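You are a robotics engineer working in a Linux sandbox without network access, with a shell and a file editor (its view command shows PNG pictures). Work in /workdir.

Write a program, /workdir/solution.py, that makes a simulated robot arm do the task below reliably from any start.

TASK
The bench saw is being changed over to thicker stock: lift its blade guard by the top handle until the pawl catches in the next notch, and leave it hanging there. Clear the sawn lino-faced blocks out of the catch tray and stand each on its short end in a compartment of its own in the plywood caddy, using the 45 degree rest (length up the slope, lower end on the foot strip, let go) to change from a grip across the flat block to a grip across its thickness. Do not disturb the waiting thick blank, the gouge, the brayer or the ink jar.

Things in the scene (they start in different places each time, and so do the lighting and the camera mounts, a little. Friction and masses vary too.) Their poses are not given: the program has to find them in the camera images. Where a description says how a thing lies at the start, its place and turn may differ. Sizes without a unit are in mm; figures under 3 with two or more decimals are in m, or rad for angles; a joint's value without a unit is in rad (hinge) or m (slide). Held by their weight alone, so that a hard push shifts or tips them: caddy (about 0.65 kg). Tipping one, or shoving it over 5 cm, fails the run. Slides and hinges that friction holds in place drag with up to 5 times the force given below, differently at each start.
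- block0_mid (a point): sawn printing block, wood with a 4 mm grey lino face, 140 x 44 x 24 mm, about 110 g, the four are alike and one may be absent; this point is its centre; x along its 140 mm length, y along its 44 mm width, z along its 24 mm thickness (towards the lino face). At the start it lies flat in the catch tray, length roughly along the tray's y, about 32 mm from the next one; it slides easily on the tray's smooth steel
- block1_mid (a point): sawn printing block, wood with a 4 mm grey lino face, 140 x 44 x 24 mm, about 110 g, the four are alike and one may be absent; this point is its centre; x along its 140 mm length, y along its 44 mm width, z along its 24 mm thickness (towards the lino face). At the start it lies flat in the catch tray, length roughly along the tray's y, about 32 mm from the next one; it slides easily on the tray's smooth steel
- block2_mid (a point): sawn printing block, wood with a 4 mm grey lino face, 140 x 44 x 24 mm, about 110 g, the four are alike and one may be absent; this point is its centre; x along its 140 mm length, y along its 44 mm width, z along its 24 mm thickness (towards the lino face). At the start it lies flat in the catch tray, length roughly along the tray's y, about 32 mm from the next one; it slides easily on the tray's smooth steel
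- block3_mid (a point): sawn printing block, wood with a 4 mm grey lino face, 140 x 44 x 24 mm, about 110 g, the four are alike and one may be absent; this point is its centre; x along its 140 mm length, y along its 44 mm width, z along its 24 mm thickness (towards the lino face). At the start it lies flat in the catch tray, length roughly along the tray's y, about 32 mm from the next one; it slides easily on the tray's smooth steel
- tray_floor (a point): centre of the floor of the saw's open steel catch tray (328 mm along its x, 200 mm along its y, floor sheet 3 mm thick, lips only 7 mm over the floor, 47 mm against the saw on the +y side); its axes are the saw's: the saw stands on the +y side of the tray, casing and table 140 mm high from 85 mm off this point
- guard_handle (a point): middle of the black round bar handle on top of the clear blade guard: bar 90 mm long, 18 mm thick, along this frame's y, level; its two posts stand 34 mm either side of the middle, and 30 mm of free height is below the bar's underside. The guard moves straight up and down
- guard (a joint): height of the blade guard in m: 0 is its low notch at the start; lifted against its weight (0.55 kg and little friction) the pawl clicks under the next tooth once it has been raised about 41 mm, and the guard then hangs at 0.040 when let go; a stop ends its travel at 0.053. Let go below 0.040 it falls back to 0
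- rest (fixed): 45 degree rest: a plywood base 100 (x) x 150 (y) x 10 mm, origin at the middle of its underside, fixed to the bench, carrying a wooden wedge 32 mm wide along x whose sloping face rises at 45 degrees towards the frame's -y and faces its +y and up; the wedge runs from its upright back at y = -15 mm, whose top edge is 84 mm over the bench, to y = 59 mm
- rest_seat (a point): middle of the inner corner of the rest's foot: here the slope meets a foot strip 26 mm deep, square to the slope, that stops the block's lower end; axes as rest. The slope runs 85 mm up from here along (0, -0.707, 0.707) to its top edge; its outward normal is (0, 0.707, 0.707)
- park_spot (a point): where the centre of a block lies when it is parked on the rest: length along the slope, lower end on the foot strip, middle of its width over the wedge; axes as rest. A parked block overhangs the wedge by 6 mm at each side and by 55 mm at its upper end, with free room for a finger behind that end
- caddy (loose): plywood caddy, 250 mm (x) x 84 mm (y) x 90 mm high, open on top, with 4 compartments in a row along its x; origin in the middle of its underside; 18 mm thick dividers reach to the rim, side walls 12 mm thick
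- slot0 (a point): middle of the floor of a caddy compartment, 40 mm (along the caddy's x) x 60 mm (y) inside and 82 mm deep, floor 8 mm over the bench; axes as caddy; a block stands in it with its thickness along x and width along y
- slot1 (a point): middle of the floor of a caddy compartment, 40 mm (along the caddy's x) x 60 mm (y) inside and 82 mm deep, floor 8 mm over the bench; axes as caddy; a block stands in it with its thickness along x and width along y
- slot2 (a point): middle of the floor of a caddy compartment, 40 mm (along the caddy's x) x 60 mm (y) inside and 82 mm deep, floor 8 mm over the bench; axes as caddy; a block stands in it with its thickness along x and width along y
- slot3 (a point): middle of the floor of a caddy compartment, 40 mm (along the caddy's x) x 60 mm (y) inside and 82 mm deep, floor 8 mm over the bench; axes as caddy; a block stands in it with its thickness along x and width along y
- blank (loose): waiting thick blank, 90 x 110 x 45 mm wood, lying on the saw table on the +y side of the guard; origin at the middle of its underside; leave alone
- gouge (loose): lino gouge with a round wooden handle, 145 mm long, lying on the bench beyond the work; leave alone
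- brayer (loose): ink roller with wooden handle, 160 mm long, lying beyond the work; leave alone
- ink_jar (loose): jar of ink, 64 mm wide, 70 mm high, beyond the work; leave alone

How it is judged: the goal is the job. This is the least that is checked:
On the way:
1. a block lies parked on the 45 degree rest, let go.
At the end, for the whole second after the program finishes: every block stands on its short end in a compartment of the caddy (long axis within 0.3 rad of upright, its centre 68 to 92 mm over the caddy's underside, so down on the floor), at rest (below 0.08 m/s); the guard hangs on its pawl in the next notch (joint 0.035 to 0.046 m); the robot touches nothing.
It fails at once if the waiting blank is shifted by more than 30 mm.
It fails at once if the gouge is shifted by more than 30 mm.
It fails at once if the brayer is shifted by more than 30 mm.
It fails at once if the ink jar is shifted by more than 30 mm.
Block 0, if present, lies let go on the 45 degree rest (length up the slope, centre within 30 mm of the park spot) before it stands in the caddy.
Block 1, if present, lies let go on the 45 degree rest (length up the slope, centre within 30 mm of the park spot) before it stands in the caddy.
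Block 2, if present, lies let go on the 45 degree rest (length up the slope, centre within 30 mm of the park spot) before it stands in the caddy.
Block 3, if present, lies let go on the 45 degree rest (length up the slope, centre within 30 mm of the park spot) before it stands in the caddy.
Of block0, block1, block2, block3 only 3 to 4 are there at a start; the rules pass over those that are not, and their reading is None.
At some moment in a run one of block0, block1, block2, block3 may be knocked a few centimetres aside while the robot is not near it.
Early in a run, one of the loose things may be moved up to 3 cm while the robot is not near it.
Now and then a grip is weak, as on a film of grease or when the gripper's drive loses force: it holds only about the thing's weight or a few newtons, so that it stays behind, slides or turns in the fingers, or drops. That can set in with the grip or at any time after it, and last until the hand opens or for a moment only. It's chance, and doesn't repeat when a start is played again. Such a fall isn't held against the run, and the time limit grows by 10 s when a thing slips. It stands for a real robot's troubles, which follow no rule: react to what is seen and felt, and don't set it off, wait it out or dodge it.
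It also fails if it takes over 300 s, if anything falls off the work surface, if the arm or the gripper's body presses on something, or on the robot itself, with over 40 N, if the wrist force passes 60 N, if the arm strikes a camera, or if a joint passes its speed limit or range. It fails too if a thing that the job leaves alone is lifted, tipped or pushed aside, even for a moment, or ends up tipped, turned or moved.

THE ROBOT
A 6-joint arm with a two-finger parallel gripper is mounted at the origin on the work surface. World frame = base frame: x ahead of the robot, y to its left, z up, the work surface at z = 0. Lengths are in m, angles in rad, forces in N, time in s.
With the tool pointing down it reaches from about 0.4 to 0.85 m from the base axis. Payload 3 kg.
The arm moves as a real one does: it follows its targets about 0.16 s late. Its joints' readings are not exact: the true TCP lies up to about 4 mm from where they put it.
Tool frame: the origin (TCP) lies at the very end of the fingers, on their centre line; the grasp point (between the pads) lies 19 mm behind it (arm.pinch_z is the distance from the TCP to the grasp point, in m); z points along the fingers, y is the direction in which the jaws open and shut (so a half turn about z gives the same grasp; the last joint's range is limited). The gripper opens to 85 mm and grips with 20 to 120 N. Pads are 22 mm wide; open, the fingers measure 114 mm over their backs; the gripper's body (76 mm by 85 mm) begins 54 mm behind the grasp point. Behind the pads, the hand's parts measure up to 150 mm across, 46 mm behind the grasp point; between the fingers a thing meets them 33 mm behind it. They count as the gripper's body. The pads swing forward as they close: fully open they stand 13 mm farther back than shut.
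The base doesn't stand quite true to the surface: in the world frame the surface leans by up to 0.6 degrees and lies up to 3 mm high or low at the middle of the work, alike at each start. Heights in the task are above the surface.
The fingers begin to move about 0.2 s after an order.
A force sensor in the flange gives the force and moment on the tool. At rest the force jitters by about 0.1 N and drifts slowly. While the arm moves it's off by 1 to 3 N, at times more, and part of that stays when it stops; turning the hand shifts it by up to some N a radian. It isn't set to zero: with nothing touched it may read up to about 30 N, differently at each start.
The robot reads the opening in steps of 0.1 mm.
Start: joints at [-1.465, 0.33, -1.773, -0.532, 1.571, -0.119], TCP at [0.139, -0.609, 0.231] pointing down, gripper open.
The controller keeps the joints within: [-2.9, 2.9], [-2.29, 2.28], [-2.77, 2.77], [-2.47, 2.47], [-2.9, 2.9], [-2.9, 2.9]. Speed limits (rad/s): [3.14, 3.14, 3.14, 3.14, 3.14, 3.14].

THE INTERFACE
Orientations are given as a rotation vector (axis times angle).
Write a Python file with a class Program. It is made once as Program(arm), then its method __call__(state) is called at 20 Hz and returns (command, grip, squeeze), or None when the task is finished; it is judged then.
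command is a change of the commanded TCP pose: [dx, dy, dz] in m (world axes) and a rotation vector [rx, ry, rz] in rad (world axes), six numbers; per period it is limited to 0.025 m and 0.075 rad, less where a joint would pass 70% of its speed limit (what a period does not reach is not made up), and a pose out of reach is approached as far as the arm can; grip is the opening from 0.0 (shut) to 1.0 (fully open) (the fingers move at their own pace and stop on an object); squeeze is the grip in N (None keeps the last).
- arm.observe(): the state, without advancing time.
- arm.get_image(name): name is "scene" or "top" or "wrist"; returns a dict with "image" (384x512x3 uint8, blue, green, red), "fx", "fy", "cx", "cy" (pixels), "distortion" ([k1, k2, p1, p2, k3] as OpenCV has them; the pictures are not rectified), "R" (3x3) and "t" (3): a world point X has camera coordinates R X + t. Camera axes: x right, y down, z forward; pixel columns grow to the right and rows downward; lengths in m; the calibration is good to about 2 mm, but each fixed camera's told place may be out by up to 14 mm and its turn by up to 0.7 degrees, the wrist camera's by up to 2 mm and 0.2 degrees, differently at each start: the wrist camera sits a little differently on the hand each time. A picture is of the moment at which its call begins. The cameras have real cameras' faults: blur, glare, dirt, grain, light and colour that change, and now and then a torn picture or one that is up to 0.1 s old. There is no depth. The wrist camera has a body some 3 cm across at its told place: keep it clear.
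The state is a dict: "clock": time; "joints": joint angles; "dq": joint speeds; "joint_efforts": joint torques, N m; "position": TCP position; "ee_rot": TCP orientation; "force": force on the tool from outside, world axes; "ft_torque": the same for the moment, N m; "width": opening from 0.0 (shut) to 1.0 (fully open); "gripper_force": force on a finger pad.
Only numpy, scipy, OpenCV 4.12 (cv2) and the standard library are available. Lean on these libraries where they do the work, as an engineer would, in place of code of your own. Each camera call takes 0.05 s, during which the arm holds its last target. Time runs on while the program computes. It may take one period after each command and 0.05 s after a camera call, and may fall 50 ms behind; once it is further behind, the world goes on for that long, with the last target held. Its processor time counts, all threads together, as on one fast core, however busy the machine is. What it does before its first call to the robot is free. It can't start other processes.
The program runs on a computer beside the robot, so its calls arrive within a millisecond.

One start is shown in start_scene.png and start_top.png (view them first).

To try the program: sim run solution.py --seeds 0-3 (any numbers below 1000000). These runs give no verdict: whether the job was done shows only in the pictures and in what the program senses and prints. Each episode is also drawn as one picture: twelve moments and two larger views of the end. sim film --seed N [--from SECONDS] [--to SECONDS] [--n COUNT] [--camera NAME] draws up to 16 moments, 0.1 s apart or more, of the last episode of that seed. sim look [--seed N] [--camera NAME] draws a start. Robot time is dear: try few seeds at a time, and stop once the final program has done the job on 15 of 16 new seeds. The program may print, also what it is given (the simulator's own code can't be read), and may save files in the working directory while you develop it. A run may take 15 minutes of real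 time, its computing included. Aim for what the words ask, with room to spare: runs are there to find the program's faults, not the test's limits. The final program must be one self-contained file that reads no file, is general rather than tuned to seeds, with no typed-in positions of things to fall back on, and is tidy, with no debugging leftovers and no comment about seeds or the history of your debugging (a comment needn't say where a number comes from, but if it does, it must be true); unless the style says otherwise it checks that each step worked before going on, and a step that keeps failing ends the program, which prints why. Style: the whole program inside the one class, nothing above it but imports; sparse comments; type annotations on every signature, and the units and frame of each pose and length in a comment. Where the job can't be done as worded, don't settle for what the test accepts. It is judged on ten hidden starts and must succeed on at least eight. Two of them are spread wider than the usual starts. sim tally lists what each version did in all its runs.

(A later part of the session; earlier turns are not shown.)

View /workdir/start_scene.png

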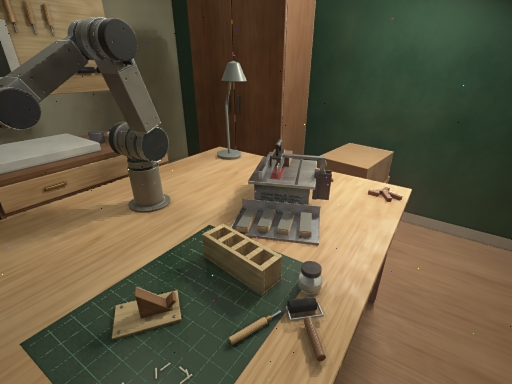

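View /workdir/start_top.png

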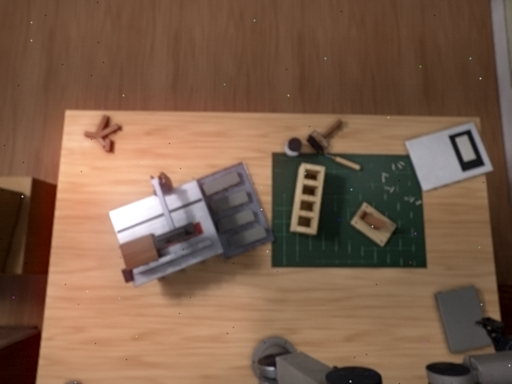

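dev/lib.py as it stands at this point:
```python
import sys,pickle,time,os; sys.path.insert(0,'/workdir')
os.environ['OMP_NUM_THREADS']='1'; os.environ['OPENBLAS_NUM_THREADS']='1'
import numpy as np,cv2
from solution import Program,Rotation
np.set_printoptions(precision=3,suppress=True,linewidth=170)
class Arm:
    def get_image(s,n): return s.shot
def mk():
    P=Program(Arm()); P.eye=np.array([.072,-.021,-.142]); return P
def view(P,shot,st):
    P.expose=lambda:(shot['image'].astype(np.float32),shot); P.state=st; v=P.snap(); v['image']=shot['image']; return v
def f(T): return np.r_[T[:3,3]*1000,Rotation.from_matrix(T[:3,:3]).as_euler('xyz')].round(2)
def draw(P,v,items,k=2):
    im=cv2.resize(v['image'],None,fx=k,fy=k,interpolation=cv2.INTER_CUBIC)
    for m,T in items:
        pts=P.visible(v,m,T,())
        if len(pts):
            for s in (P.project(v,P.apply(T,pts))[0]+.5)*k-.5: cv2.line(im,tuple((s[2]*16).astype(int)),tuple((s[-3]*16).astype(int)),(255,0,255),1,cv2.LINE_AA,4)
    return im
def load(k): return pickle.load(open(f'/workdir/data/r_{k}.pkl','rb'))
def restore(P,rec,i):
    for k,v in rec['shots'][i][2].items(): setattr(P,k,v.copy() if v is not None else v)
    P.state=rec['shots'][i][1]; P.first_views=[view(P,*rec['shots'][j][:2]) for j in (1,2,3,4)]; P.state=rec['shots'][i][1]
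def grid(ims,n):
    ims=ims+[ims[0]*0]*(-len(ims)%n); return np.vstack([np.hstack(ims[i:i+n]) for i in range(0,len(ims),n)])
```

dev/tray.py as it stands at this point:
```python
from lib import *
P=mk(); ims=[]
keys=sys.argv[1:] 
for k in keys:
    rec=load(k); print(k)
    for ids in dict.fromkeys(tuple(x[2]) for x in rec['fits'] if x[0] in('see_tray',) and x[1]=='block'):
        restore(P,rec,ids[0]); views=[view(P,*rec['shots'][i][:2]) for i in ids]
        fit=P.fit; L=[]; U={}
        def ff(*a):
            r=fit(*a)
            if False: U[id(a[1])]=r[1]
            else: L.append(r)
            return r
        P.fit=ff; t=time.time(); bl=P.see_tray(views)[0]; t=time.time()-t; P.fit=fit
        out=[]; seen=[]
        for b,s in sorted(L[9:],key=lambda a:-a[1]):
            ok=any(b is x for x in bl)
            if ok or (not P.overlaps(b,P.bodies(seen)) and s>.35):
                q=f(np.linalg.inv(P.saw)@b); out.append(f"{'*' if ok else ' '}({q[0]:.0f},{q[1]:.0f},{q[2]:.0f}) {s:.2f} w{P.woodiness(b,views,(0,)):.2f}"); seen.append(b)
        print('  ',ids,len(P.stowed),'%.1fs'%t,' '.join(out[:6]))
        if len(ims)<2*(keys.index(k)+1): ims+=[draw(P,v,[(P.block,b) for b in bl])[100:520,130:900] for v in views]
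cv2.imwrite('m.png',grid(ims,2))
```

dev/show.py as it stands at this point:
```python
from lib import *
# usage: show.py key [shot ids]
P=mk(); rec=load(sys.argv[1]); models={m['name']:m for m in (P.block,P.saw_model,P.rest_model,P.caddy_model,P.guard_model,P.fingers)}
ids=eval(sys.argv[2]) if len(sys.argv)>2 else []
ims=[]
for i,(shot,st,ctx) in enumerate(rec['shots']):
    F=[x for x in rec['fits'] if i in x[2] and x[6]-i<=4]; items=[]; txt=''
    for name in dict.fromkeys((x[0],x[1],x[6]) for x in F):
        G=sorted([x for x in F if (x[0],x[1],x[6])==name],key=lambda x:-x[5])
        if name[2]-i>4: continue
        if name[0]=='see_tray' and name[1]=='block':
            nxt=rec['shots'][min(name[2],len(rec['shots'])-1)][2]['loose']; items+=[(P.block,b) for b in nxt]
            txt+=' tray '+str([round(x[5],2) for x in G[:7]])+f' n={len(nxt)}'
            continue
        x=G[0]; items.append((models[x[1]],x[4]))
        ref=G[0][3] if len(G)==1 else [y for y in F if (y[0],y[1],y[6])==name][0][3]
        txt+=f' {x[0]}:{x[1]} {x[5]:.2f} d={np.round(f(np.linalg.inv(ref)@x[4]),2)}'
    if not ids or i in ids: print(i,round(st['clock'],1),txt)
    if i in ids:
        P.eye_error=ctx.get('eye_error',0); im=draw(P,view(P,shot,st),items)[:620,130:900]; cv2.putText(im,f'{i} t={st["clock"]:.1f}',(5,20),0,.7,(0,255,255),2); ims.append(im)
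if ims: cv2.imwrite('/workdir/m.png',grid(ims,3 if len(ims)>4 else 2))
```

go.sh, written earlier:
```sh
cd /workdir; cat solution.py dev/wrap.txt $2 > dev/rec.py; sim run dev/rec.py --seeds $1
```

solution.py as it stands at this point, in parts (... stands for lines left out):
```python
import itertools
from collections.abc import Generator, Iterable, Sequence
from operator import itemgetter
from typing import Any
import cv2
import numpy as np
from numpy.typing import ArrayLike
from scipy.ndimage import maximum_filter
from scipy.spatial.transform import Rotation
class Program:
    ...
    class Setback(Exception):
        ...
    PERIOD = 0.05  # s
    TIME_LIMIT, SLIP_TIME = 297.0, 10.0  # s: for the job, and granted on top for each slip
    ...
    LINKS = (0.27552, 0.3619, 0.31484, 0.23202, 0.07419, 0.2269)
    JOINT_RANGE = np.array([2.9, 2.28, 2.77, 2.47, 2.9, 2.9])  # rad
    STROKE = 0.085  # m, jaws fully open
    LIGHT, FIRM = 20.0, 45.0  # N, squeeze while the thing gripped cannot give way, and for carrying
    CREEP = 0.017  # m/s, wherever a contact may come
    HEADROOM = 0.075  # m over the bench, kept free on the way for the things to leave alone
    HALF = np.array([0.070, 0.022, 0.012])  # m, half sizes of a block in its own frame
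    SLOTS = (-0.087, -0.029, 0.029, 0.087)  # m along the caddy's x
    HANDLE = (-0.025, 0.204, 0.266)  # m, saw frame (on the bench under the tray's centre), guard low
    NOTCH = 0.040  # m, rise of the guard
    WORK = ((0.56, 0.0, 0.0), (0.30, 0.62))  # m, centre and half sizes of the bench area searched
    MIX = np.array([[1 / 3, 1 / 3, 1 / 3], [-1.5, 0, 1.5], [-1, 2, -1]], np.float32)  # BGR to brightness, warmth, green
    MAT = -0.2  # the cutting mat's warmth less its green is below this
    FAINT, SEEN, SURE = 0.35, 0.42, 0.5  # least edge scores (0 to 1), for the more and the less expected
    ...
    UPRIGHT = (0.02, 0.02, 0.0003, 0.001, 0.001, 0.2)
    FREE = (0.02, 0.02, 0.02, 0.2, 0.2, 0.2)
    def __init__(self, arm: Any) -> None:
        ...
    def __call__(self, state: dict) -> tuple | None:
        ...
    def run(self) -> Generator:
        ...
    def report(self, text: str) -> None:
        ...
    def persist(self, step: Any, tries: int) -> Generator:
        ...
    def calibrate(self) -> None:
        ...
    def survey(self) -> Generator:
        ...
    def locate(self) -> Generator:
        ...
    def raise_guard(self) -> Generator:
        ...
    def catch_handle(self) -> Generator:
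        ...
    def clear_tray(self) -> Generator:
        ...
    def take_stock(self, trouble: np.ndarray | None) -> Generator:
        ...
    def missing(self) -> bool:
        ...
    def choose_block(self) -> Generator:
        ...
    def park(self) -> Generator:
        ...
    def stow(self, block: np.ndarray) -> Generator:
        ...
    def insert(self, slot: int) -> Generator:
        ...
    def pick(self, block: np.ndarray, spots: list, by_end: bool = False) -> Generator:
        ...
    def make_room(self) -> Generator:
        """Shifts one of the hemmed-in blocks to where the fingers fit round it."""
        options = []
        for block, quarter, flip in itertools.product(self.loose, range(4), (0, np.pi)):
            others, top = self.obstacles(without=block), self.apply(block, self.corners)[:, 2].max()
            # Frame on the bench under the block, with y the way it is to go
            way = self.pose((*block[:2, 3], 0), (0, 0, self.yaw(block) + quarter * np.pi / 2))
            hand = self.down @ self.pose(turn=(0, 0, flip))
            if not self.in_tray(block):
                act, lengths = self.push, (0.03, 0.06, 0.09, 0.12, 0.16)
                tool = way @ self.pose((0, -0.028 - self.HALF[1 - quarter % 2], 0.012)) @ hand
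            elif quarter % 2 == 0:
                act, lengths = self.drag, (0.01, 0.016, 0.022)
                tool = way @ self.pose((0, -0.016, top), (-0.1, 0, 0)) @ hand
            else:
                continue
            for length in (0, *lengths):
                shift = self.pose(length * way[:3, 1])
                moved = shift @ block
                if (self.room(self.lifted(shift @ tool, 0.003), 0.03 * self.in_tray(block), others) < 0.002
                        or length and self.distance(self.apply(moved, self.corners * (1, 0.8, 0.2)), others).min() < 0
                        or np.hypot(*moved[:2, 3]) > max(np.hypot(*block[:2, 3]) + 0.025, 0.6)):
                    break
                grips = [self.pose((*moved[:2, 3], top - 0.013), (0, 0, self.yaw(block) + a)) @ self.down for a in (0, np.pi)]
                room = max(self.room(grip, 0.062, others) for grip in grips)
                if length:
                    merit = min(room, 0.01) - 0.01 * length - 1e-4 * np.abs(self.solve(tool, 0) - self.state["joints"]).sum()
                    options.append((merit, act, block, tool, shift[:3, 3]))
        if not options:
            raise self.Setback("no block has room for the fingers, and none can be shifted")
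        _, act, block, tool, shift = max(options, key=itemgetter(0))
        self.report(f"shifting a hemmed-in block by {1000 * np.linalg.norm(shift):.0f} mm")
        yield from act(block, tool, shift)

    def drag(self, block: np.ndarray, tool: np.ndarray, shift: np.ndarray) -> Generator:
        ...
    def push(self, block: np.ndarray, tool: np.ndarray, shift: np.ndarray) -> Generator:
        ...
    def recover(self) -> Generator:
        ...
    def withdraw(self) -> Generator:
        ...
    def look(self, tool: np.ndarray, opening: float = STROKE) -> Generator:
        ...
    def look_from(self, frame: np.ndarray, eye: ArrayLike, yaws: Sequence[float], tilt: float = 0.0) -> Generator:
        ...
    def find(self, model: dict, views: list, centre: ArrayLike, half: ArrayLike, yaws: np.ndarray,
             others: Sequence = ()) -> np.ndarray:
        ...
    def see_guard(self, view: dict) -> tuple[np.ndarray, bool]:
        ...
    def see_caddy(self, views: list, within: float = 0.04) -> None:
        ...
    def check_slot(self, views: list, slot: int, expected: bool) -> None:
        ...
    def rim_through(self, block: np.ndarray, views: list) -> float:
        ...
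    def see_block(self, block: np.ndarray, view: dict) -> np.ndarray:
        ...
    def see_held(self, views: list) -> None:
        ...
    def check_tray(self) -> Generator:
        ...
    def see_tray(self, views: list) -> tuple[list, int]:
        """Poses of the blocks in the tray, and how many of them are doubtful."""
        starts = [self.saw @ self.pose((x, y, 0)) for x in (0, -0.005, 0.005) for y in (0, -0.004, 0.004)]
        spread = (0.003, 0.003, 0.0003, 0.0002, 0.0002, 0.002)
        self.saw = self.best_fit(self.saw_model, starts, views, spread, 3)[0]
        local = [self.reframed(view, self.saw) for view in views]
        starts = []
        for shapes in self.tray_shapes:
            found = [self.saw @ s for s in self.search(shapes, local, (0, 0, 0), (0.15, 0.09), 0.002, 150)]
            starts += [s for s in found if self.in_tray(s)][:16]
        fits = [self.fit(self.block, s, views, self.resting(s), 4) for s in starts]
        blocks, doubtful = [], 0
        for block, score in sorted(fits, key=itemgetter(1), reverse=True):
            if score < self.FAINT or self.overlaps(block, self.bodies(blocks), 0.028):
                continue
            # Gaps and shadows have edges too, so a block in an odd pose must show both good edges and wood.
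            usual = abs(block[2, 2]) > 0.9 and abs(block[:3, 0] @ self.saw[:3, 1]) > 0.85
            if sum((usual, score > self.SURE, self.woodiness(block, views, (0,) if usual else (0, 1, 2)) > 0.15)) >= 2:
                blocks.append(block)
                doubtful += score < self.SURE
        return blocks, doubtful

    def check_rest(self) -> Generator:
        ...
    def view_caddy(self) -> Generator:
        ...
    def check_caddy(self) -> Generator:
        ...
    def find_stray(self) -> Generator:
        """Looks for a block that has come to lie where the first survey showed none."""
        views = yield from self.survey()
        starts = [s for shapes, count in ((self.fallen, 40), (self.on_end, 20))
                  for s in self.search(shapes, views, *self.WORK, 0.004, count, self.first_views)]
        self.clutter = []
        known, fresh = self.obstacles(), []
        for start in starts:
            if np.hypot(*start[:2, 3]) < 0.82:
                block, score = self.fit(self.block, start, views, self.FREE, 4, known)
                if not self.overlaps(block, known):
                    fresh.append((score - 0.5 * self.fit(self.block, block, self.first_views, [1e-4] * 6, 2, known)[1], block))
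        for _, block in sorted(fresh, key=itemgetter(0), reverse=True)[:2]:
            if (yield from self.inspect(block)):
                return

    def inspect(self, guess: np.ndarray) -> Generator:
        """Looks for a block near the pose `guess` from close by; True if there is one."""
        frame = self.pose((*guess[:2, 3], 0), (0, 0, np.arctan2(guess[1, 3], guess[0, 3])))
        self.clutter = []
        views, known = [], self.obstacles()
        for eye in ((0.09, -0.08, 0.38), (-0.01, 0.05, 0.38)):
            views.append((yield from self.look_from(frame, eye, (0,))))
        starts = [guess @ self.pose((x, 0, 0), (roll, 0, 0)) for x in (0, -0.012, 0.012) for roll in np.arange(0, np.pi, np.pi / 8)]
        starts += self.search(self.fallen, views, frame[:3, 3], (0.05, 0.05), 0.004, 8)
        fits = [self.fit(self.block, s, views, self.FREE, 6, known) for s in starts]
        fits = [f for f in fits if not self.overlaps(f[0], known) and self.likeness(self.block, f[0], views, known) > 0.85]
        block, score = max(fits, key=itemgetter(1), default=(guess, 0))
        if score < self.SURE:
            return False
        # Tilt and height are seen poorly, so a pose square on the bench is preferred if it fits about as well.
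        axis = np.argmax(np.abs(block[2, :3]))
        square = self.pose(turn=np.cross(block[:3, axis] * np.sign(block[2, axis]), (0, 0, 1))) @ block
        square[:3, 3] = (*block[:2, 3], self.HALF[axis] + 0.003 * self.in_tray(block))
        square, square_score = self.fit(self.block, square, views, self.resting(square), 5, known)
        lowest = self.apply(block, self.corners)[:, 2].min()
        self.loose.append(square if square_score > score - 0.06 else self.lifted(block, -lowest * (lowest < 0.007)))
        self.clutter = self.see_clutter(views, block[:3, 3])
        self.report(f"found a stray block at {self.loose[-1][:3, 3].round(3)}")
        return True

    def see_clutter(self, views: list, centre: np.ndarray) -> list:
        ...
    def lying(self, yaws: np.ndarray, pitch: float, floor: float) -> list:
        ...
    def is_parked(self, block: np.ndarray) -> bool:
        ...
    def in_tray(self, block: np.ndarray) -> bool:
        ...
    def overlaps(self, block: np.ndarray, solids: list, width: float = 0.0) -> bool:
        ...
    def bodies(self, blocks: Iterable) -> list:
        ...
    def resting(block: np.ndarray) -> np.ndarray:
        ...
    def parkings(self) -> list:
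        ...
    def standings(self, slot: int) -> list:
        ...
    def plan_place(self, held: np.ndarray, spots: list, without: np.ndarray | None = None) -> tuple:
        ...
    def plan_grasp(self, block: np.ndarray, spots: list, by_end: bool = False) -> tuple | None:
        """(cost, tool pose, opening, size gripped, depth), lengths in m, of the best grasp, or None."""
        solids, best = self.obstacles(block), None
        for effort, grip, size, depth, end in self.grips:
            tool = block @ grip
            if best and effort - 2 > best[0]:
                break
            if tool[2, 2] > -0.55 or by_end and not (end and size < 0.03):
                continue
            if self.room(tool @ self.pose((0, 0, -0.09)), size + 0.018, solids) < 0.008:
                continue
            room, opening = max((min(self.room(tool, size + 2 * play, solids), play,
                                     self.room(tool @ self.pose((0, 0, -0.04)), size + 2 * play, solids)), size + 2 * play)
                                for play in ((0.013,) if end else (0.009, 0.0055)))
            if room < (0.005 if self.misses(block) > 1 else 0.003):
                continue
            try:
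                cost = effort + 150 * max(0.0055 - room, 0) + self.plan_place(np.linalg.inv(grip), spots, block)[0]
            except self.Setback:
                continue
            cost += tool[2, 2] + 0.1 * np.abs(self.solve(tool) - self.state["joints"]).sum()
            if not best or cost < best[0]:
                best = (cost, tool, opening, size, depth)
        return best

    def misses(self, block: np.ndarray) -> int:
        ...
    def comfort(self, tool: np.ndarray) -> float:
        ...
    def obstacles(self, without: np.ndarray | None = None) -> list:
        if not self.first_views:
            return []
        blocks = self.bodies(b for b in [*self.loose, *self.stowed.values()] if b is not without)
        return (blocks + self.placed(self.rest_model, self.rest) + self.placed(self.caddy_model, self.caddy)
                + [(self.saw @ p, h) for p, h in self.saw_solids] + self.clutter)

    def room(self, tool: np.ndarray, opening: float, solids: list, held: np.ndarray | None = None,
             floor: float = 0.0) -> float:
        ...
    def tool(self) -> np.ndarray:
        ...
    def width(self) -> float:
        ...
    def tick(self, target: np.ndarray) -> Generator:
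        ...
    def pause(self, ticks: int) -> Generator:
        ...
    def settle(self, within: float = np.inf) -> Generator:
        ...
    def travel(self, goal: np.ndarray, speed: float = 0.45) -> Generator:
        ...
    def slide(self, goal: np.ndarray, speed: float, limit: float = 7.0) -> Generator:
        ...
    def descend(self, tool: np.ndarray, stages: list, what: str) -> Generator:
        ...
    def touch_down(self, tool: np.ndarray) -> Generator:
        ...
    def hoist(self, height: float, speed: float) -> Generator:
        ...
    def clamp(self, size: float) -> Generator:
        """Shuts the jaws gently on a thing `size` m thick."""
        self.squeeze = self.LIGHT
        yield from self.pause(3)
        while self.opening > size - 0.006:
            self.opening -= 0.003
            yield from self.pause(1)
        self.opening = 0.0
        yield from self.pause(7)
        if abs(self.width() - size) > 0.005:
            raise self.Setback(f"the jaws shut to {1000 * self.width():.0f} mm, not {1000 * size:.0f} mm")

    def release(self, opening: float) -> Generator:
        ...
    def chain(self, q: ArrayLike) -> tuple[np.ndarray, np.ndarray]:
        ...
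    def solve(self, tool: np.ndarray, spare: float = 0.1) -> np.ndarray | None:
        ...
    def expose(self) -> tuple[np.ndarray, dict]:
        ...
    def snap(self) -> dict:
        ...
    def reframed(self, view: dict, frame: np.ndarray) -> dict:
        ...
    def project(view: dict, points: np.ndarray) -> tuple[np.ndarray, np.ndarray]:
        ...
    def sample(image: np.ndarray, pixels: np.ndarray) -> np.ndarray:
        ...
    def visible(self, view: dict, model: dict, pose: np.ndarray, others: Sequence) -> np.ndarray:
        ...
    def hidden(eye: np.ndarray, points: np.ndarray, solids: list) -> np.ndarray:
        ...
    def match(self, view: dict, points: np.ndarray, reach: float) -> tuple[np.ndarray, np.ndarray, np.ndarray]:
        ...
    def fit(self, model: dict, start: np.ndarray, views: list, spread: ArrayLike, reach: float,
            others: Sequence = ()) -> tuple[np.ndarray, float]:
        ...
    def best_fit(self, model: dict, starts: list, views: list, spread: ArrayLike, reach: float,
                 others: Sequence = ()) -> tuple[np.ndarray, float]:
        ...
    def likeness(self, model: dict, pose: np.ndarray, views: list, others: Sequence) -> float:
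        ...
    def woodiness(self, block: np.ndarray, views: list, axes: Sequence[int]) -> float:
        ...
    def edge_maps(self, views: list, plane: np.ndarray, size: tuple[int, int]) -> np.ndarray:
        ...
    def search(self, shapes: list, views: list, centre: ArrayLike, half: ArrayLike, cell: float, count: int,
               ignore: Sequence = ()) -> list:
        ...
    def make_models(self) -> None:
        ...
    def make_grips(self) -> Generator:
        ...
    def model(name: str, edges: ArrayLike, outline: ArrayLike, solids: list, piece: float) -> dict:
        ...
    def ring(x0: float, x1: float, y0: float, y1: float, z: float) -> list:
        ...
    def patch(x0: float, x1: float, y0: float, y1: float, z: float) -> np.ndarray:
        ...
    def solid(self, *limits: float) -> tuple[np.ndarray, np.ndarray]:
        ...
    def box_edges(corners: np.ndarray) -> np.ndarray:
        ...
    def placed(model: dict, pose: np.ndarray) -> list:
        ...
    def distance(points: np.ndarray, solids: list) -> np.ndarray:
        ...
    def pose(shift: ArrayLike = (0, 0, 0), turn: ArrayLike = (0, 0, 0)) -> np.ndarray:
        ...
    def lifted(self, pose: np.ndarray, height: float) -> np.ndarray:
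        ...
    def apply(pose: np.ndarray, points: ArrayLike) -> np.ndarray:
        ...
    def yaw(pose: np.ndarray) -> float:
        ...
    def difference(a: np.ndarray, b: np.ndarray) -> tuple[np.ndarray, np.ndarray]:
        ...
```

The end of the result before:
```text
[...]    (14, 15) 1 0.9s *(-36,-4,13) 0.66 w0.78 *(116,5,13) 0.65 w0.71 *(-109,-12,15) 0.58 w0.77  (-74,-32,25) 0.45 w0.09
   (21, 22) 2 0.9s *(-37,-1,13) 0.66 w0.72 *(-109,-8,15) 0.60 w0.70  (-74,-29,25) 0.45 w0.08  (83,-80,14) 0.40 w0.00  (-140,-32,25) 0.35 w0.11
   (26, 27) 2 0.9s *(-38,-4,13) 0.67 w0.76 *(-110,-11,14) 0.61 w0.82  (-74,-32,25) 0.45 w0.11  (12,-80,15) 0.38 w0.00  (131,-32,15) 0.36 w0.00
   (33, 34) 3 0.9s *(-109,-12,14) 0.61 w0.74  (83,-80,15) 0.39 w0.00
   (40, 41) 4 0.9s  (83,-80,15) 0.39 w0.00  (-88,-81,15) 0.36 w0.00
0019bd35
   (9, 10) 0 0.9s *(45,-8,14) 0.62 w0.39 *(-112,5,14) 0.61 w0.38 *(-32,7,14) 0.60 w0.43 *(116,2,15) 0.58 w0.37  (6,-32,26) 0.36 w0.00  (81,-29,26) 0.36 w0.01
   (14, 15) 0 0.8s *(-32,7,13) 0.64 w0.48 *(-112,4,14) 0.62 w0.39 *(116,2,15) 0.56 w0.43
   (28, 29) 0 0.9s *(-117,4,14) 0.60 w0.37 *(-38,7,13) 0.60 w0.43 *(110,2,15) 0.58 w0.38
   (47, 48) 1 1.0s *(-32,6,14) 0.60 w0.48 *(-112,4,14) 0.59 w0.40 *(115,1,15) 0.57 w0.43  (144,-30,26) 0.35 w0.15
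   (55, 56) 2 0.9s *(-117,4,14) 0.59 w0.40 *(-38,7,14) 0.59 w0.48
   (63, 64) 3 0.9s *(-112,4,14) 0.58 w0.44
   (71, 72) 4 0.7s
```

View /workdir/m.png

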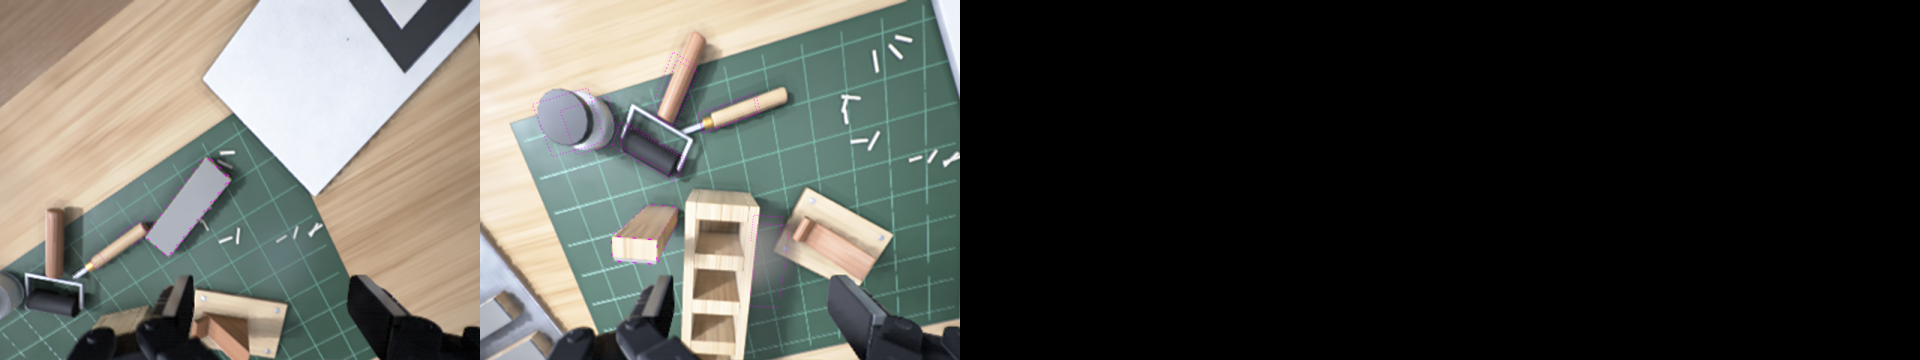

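```bash
cd /workdir && python3 - <<'E'
s=open('solution.py').read()
s=s.replace("+ [(self.saw @ p, h) for p, h in self.saw_solids] + self.clutter)","+ [(self.saw @ p, h) for p, h in self.saw_solids])")
s=s.replace("        self.clutter = []\n        known, fresh","        known, fresh").replace("        self.clutter = []\n        views, known","        views, known")
s=s.replace("solids, best = self.obstacles(block), None","solids, best = self.obstacles(block) + ([] if by_end else self.clutter), None")
s=s.replace("others, top = self.obstacles(without=block), self.apply","others, top = self.obstacles(block) + self.clutter, self.apply")
s=s.replace("self.bodies(blocks), 0.028)","self.bodies(blocks), 0.022)").replace("(0,) if usual else (0, 1, 2)) > 0.15","(0,) if usual else (0, 1, 2)) > 0.2")
open('solution.py','w').write(s)
E
cat > dev/t21.py <<'E'
from lib import *
P=mk()
for k,ids in (('003811d8',(9,10)),('0038ed21',(7,8)),('005e2b84',(9,10)),('003495df',(9,10))):
    rec=load(k); restore(P,rec,ids[0]); V=[view(P,*rec['shots'][i][:2]) for i in ids]; B=P.see_tray(V)[0]
    S=[P.saw@s for s in P.search(P.tray_shapes[0],[P.reframed(v,P.saw) for v in V],(0,0,0),(.15,.09),.002,150)]; S=[s for s in S if P.in_tray(s)]
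    for b in B:
        d=[(i,f(np.linalg.inv(b)@s)[[0,1,5]],round(P.fit(P.block,s,V,P.resting(s),4)[1],2)) for i,s in enumerate(S) if np.linalg.norm((b-s)[:2,3])<.012]
        print(k,f(np.linalg.inv(P.saw)@b)[:2],d)
E
python3 dev/t21.py
```

```text
003811d8 [37.48  6.21] [(0, array([-0.22, -0.52,  0.03]), 0.57)]
003811d8 [-108.97   14.96] [(1, array([-2.99, -0.87,  0.  ]), 0.55)]
003811d8 [79.56  6.88] [(2, array([ 1.16,  1.53, -0.02]), 0.5)]
0038ed21 [117.44  -6.18] [(2, array([-1.8 ,  1.47,  0.03]), 0.64)]
0038ed21 [  1.13 -11.79] [(1, array([-0.19, -0.88,  0.02]), 0.64)]
0038ed21 [-114.17    0.23] [(3, array([-2.24, -0.06, -0.01]), 0.61)]
0038ed21 [50.05 -2.62] [(0, array([-1.38,  0.04,  0.01]), 0.6)]
005e2b84 [41.37  2.08] [(1, array([-0.11, -0.62, -0.  ]), 0.63)]
005e2b84 [-37.23 -27.81] [(5, array([-2.15,  0.88, -0.01]), 0.61)]
005e2b84 [-115.47   -2.5 ] [(0, array([ 0.57, -1.44, -0.03]), 0.59)]
005e2b84 [114.73  -8.38] [(2, array([-1.57,  0.81, -0.01]), 0.59), (4, array([-11.56,   1.35,  -0.01]), 0.48)]
003495df [39.04  0.62] [(2, array([-2.63,  1.01,  0.01]), 0.63)]
003495df [-36.51   8.76] [(3, array([-2.76,  1.48,  0.  ]), 0.62)]
003495df [-109.38   12.18] [(1, array([-2.11, -1.48, -0.03]), 0.62)]
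003495df [112.82   4.28] [(0, array([-0.28,  0.82,  0.  ]), 0.61)]
```

```bash
cd /workdir && python3 - <<'E'
s=open('solution.py').read()
s=s.replace('''raise self.Setback(f"the jaws shut to {1000 * self.width():.0f} mm, not {1000 * size:.0f} mm")''','''raise self.Setback(f"the jaws did not stop at the block's {1000 * size:.0f} mm")''')
s=s.replace('"""Shuts the jaws gently on a thing `size` m thick."""','"""Shuts the jaws gently on a block that is `size` m across."""')
open('solution.py','w').write(s)
E
bash dev/go.sh 16,31,32,33 dev/inj.txt; sim tally | tail -2
```

```text
seed 16: ran (252.21 s, 18.71 s of it while the program computed)
  peaks (forces smoothed over 0.04 s; joint_speed as a share of its limit): {'wrist_N': 21.62, 'joint_speed': 0.52}
  printed:
      17.2 s  guard hangs in the next notch
      31.1 s  INJECT drop side at [ 0.624 -0.221  0.181]
      31.7 s  the block slipped out of the fingers
      58.0 s  found a stray block at [ 0.604 -0.354  0.023]
      72.8 s  block let go on the rest, +1.0 mm from the expected height
      82.8 s  INJECT drop end at [ 0.628 -0.146  0.225]
      83.5 s  the block slipped out of the fingers
     103.4 s  found a stray block at [ 0.671 -0.065  0.021]
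     112.2 s  the grip is too weak to carry the block
     135.0 s  found a stray block at [ 0.67  -0.066  0.022]
     149.2 s  block let go on the rest, +1.0 mm from the expected height
     168.8 s  block stands in compartment 3, let go -2.0 mm from the expected height
     188.0 s  block let go on the rest, -2.6 mm from the expected height
     207.3 s  block stands in compartment 2, let go -2.1 mm from the expected height
     224.4 s  block let go on the rest, -2.9 mm from the expected height
     244.1 s  block stands in compartment 1, let go -1.8 mm from the expected height
     250.3 s  done: guard raised, 3 blocks in the caddy
    rec 004a0fee
seed 31: ran (220.77 s, 14.37 s of it while the program computed)
  peaks (forces smoothed over 0.04 s; joint_speed as a share of its limit): {'wrist_N': 20.0, 'joint_speed': 0.54}
  printed:
      18.5 s  guard hangs in the next notch
      33.3 s  INJECT drop side at [ 0.549 -0.34   0.164]
      34.0 s  the block slipped out of the fingers
      60.8 s  found a stray block at [ 0.662 -0.365  0.012]
      76.0 s  block let go on the rest, -0.8 mm from the expected height
      85.8 s  INJECT drop end at [ 0.642 -0.028  0.225]
      86.5 s  the block slipped out of the fingers
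     106.4 s  found a stray block at [ 0.649 -0.043  0.07 ]
     121.5 s  block let go on the rest, +0.4 mm from the expected height
     139.1 s  block stands in compartment 3, let go -1.1 mm from the expected height
     157.6 s  block let go on the rest, -0.7 mm from the expected height
     177.1 s  block stands in compartment 2, let go -1.9 mm from the expected height
     193.1 s  block let go on the rest, -0.4 mm from the expected height
     212.8 s  block stands in compartment 1, let go -2.1 mm from the expected height
     218.8 s  done: guard raised, 3 blocks in the caddy
    rec 0086b402
seed 32: ran (298.57 s, 26.77 s of it while the program computed)
  peaks (forces smoothed over 0.04 s; joint_speed as a share of its limit): {'wrist_N': 23.75, 'joint_speed': 0.55}
  printed:
      18.4 s  guard hangs in the next notch
      35.2 s  INJECT drop side at [0.458 0.102 0.141]
      35.9 s  the block slipped out of the fingers
      50.5 s  the jaws did not stop at the block's 44 mm
      58.0 s  the block is not where it was (score 0.28)
      75.6 s  found a stray block at [0.5   0.001 0.012]
      90.5 s  block let go on the rest, -3.6 mm from the expected height
      99.8 s  INJECT drop end at [ 0.541 -0.3    0.226]
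     100.4 s  the block slipped out of the fingers
     125.9 s  found a stray block at [ 0.456 -0.269  0.011]
     141.5 s  block let go on the rest, -3.4 mm from the expected height
     159.8 s  block stands in compartment 3, let go -1.4 mm from the expected height
     163.9 s  shifting a hemmed-in block by 22 mm
     183.5 s  the jaws did not stop at the block's 44 mm
     194.7 s  the jaws did not stop at the block's 44 mm
     205.9 s  the jaws did not stop at the block's 44 mm
     213.9 s  the block has no room for the fingers
     218.7 s  shifting a hemmed-in block by 22 mm
     243.3 s  block let go on the rest, -4.8 mm from the expected height
     262.6 s  block stands in compartment 2, let go -1.2 mm from the expected height
     279.5 s  block let go on the rest, -2.6 mm from the expected height
    rec 003811d8
     297.0 s  giving up: out of time
    rec 003811d8
seed 33: ran (259.69 s, 19.59 s of it while the program computed)
  peaks (forces smoothed over 0.04 s; joint_speed as a share of its limit): {'wrist_N': 27.42, 'joint_speed': 0.48}
  printed:
      19.2 s  guard hangs in the next notch
      35.6 s  INJECT drop side at [ 0.55  -0.058  0.153]
      36.3 s  the block slipped out of the fingers
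      52.8 s  the jaws did not stop at the block's 44 mm
      65.1 s  the grip is too weak to carry the block
      84.1 s  block let go on the rest, -3.2 mm from the expected height
      92.7 s  INJECT drop end at [ 0.519 -0.196  0.222]
      93.3 s  the block slipped out of the fingers
     117.7 s  found a stray block at [ 0.602 -0.03   0.011]
     131.9 s  block let go on the rest, -3.7 mm from the expected height
     150.8 s  block stands in compartment 3, let go -0.8 mm from the expected height
     169.0 s  block let go on the rest, -5.3 mm from the expected height
     187.7 s  block stands in compartment 2, let go -1.3 mm from the expected height
     209.4 s  found a stray block at [ 0.628 -0.286  0.012]
     223.8 s  block let go on the rest, -2.3 mm from the expected height
     243.1 s  block stands in compartment 1, let go -2.9 mm from the expected height
     248.9 s  the block is not where it was (score 0.34)
     257.6 s  done: guard raised, 3 blocks in the caddy
    rec 0009b5f8
seed 16 drawn, picture: /workdir/pics/film_97_16.png
seed 31 drawn, picture: /workdir/pics/film_97_31.png
seed 32 drawn, picture: /workdir/pics/film_97_32.png
seed 33 drawn, picture: /workdir/pics/film_97_33.png
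4 run
version 18, dev/rec.py: 4 runs, on seeds 16,31-33; peak wrist force 27 N, highest fall 101 mm, largest shift of a thing to be left alone 51 mm
The program as it stands hasn't run.
```

```bash
cd /workdir && python3 dev/tray.py 003811d8 0009b5f8 | cut -c1-210; python3 dev/show.py 003811d8 | grep see_block | cut -c1-120
```

```text
003811d8
   (9, 10) 0 0.7s *(37,6,15) 0.57 w0.42 *(-109,15,14) 0.55 w0.42 *(80,7,15) 0.51 w0.41  (-56,-81,15) 0.38 w0.00  (86,-81,15) 0.38 w0.00  (-140,-24,25) 0.35 w0.01
   (14, 15) 0 0.6s *(37,6,14) 0.56 w0.43 *(79,7,15) 0.52 w0.47  (86,-81,14) 0.38 w0.00 *(132,-33,14) 0.37 w0.54
   (17, 18) 0 0.5s *(37,6,14) 0.55 w0.42 *(80,7,15) 0.52 w0.45
   (20, 21) 0 0.6s *(37,-1,14) 0.57 w0.43 *(79,0,15) 0.51 w0.45
   (33, 34) 0 0.6s *(37,-0,15) 0.57 w0.41 *(79,0,15) 0.51 w0.43
   (49, 50) 1 0.6s *(37,1,15) 0.59 w0.39 *(79,2,15) 0.50 w0.42  (86,-76,15) 0.38 w0.05  (-136,-33,26) 0.36 w0.01
   (51, 52) 1 0.7s *(37,6,14) 0.65 w0.40 *(96,8,15) 0.65 w0.38  (-8,-81,15) 0.38 w0.00 *(139,-32,15) 0.37 w0.55
   (55, 56) 1 0.6s *(32,6,14) 0.64 w0.45 *(91,8,14) 0.64 w0.42 *(134,-33,15) 0.37 w0.53
   (58, 59) 1 0.6s *(96,1,14) 0.65 w0.44 *(37,-0,14) 0.63 w0.45
   (61, 62) 1 0.7s *(37,-0,14) 0.65 w0.39 *(96,1,15) 0.63 w0.39  (139,2,15) 0.36 w0.00
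   (64, 65) 1 0.7s *(37,-0,14) 0.65 w0.39 *(96,1,14) 0.63 w0.41  (139,2,15) 0.35 w0.00
   (66, 67) 1 0.7s *(95,1,14) 0.63 w0.42 *(23,-1,14) 0.61 w0.35  (51,0,15) 0.42 w0.02  (139,1,15) 0.36 w0.00  (-137,-35,26) 0.35 w0.00
   (74, 75) 2 0.8s *(91,1,14) 0.65 w0.42  (58,-23,26) 0.38 w0.00
0009b5f8
   (9, 10) 0 0.7s *(113,2,14) 0.66 w0.43 *(39,-9,13) 0.66 w0.53 *(-112,5,13) 0.61 w0.48  (78,-24,26) 0.43 w0.00
   (14, 15) 0 0.6s *(113,8,14) 0.67 w0.47 *(-112,12,13) 0.61 w0.47  (-65,-81,15) 0.39 w0.00 *(68,-33,15) 0.38 w0.60 *(-69,-33,14) 0.36 w0.66
   (18, 19) 0 0.5s *(113,8,14) 0.68 w0.52 *(-112,11,13) 0.64 w0.49 *(68,-33,15) 0.40 w0.59  (-65,-81,15) 0.38 w0.00  (142,-26,25) 0.35 w0.00
   (21, 22) 0 0.6s *(113,1,14) 0.68 w0.48 *(-134,29,13) 0.64 w0.51
   (28, 29) 0 0.7s *(113,2,14) 0.66 w0.45  (79,-23,26) 0.38 w0.00
   (44, 45) 1 0.6s *(113,8,14) 0.67 w0.47 *(68,-33,15) 0.38 w0.57  (-74,-81,15) 0.38 w0.00  (142,-27,24) 0.36 w0.00
   (52, 53) 2 0.5s  (83,-80,15) 0.37 w0.00  (-74,-81,15) 0.36 w0.00
   (68, 69) 3 0.7s  (74,-81,15) 0.39 w0.00  (-74,-81,15) 0.37 w0.00 *(132,-33,14) 0.36 w0.58
   (71, 72) 3 0.6s  (85,-81,15) 0.37 w0.00  (-75,-81,14) 0.36 w0.00
11 29.6  see_block:block 0.49 d=[ 1.34  0.07 -0.26 -0.    0.    0.  ]
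16 46.9  see_block:block 0.36 d=[-4.32  1.47  0.01  0.    0.    0.04]
19 58.0  see_block:block 0.28 d=[ 5.72  1.84 -7.99  0.   -0.   -0.02]
28 79.6  see_block:block 0.74 d=[-1.67 -1.93 -0.95 -0.   -0.   -0.01]
30 93.6  see_block:block 0.71 d=[ 2.3   2.32 -0.87 -0.01 -0.   -0.01]
43 129.6  see_block:block 0.77 d=[-1.39 -0.79  0.23 -0.   -0.   -0.  ]
45 144.4  see_block:block 0.70 d=[-2.08  2.07  0.84  0.01 -0.    0.01]
53 178.6  see_block:block 0.50 d=[ 8.28 -2.57 -0.01 -0.    0.    0.02]
54 179.9  see_block:block 0.60 d=[-1.28 -0.35 -0.06 -0.    0.   -0.  ]
57 191.0  see_block:block 0.48 d=[ 2.05 -2.61  0.02 -0.    0.    0.02]
60 202.3  see_block:block 0.61 d=[ 2.26 -0.95 -7.92 -0.    0.   -0.01]
63 213.9  see_block:block 0.61 d=[ 7.04  0.3  -8.04 -0.    0.    0.  ]
68 232.4  see_block:block 0.52 d=[-0.77 -0.12 -0.76 -0.    0.    0.01]
70 246.8  see_block:block 0.71 d=[ 1.92  1.05 -0.74 -0.01 -0.   -0.01]
76 268.5  see_block:block 0.52 d=[-0.66  0.13 -0.49  0.   -0.    0.  ]
78 283.0  see_block:block 0.70 d=[ 2.86  1.96 -0.9  -0.   -0.   -0.01]
```

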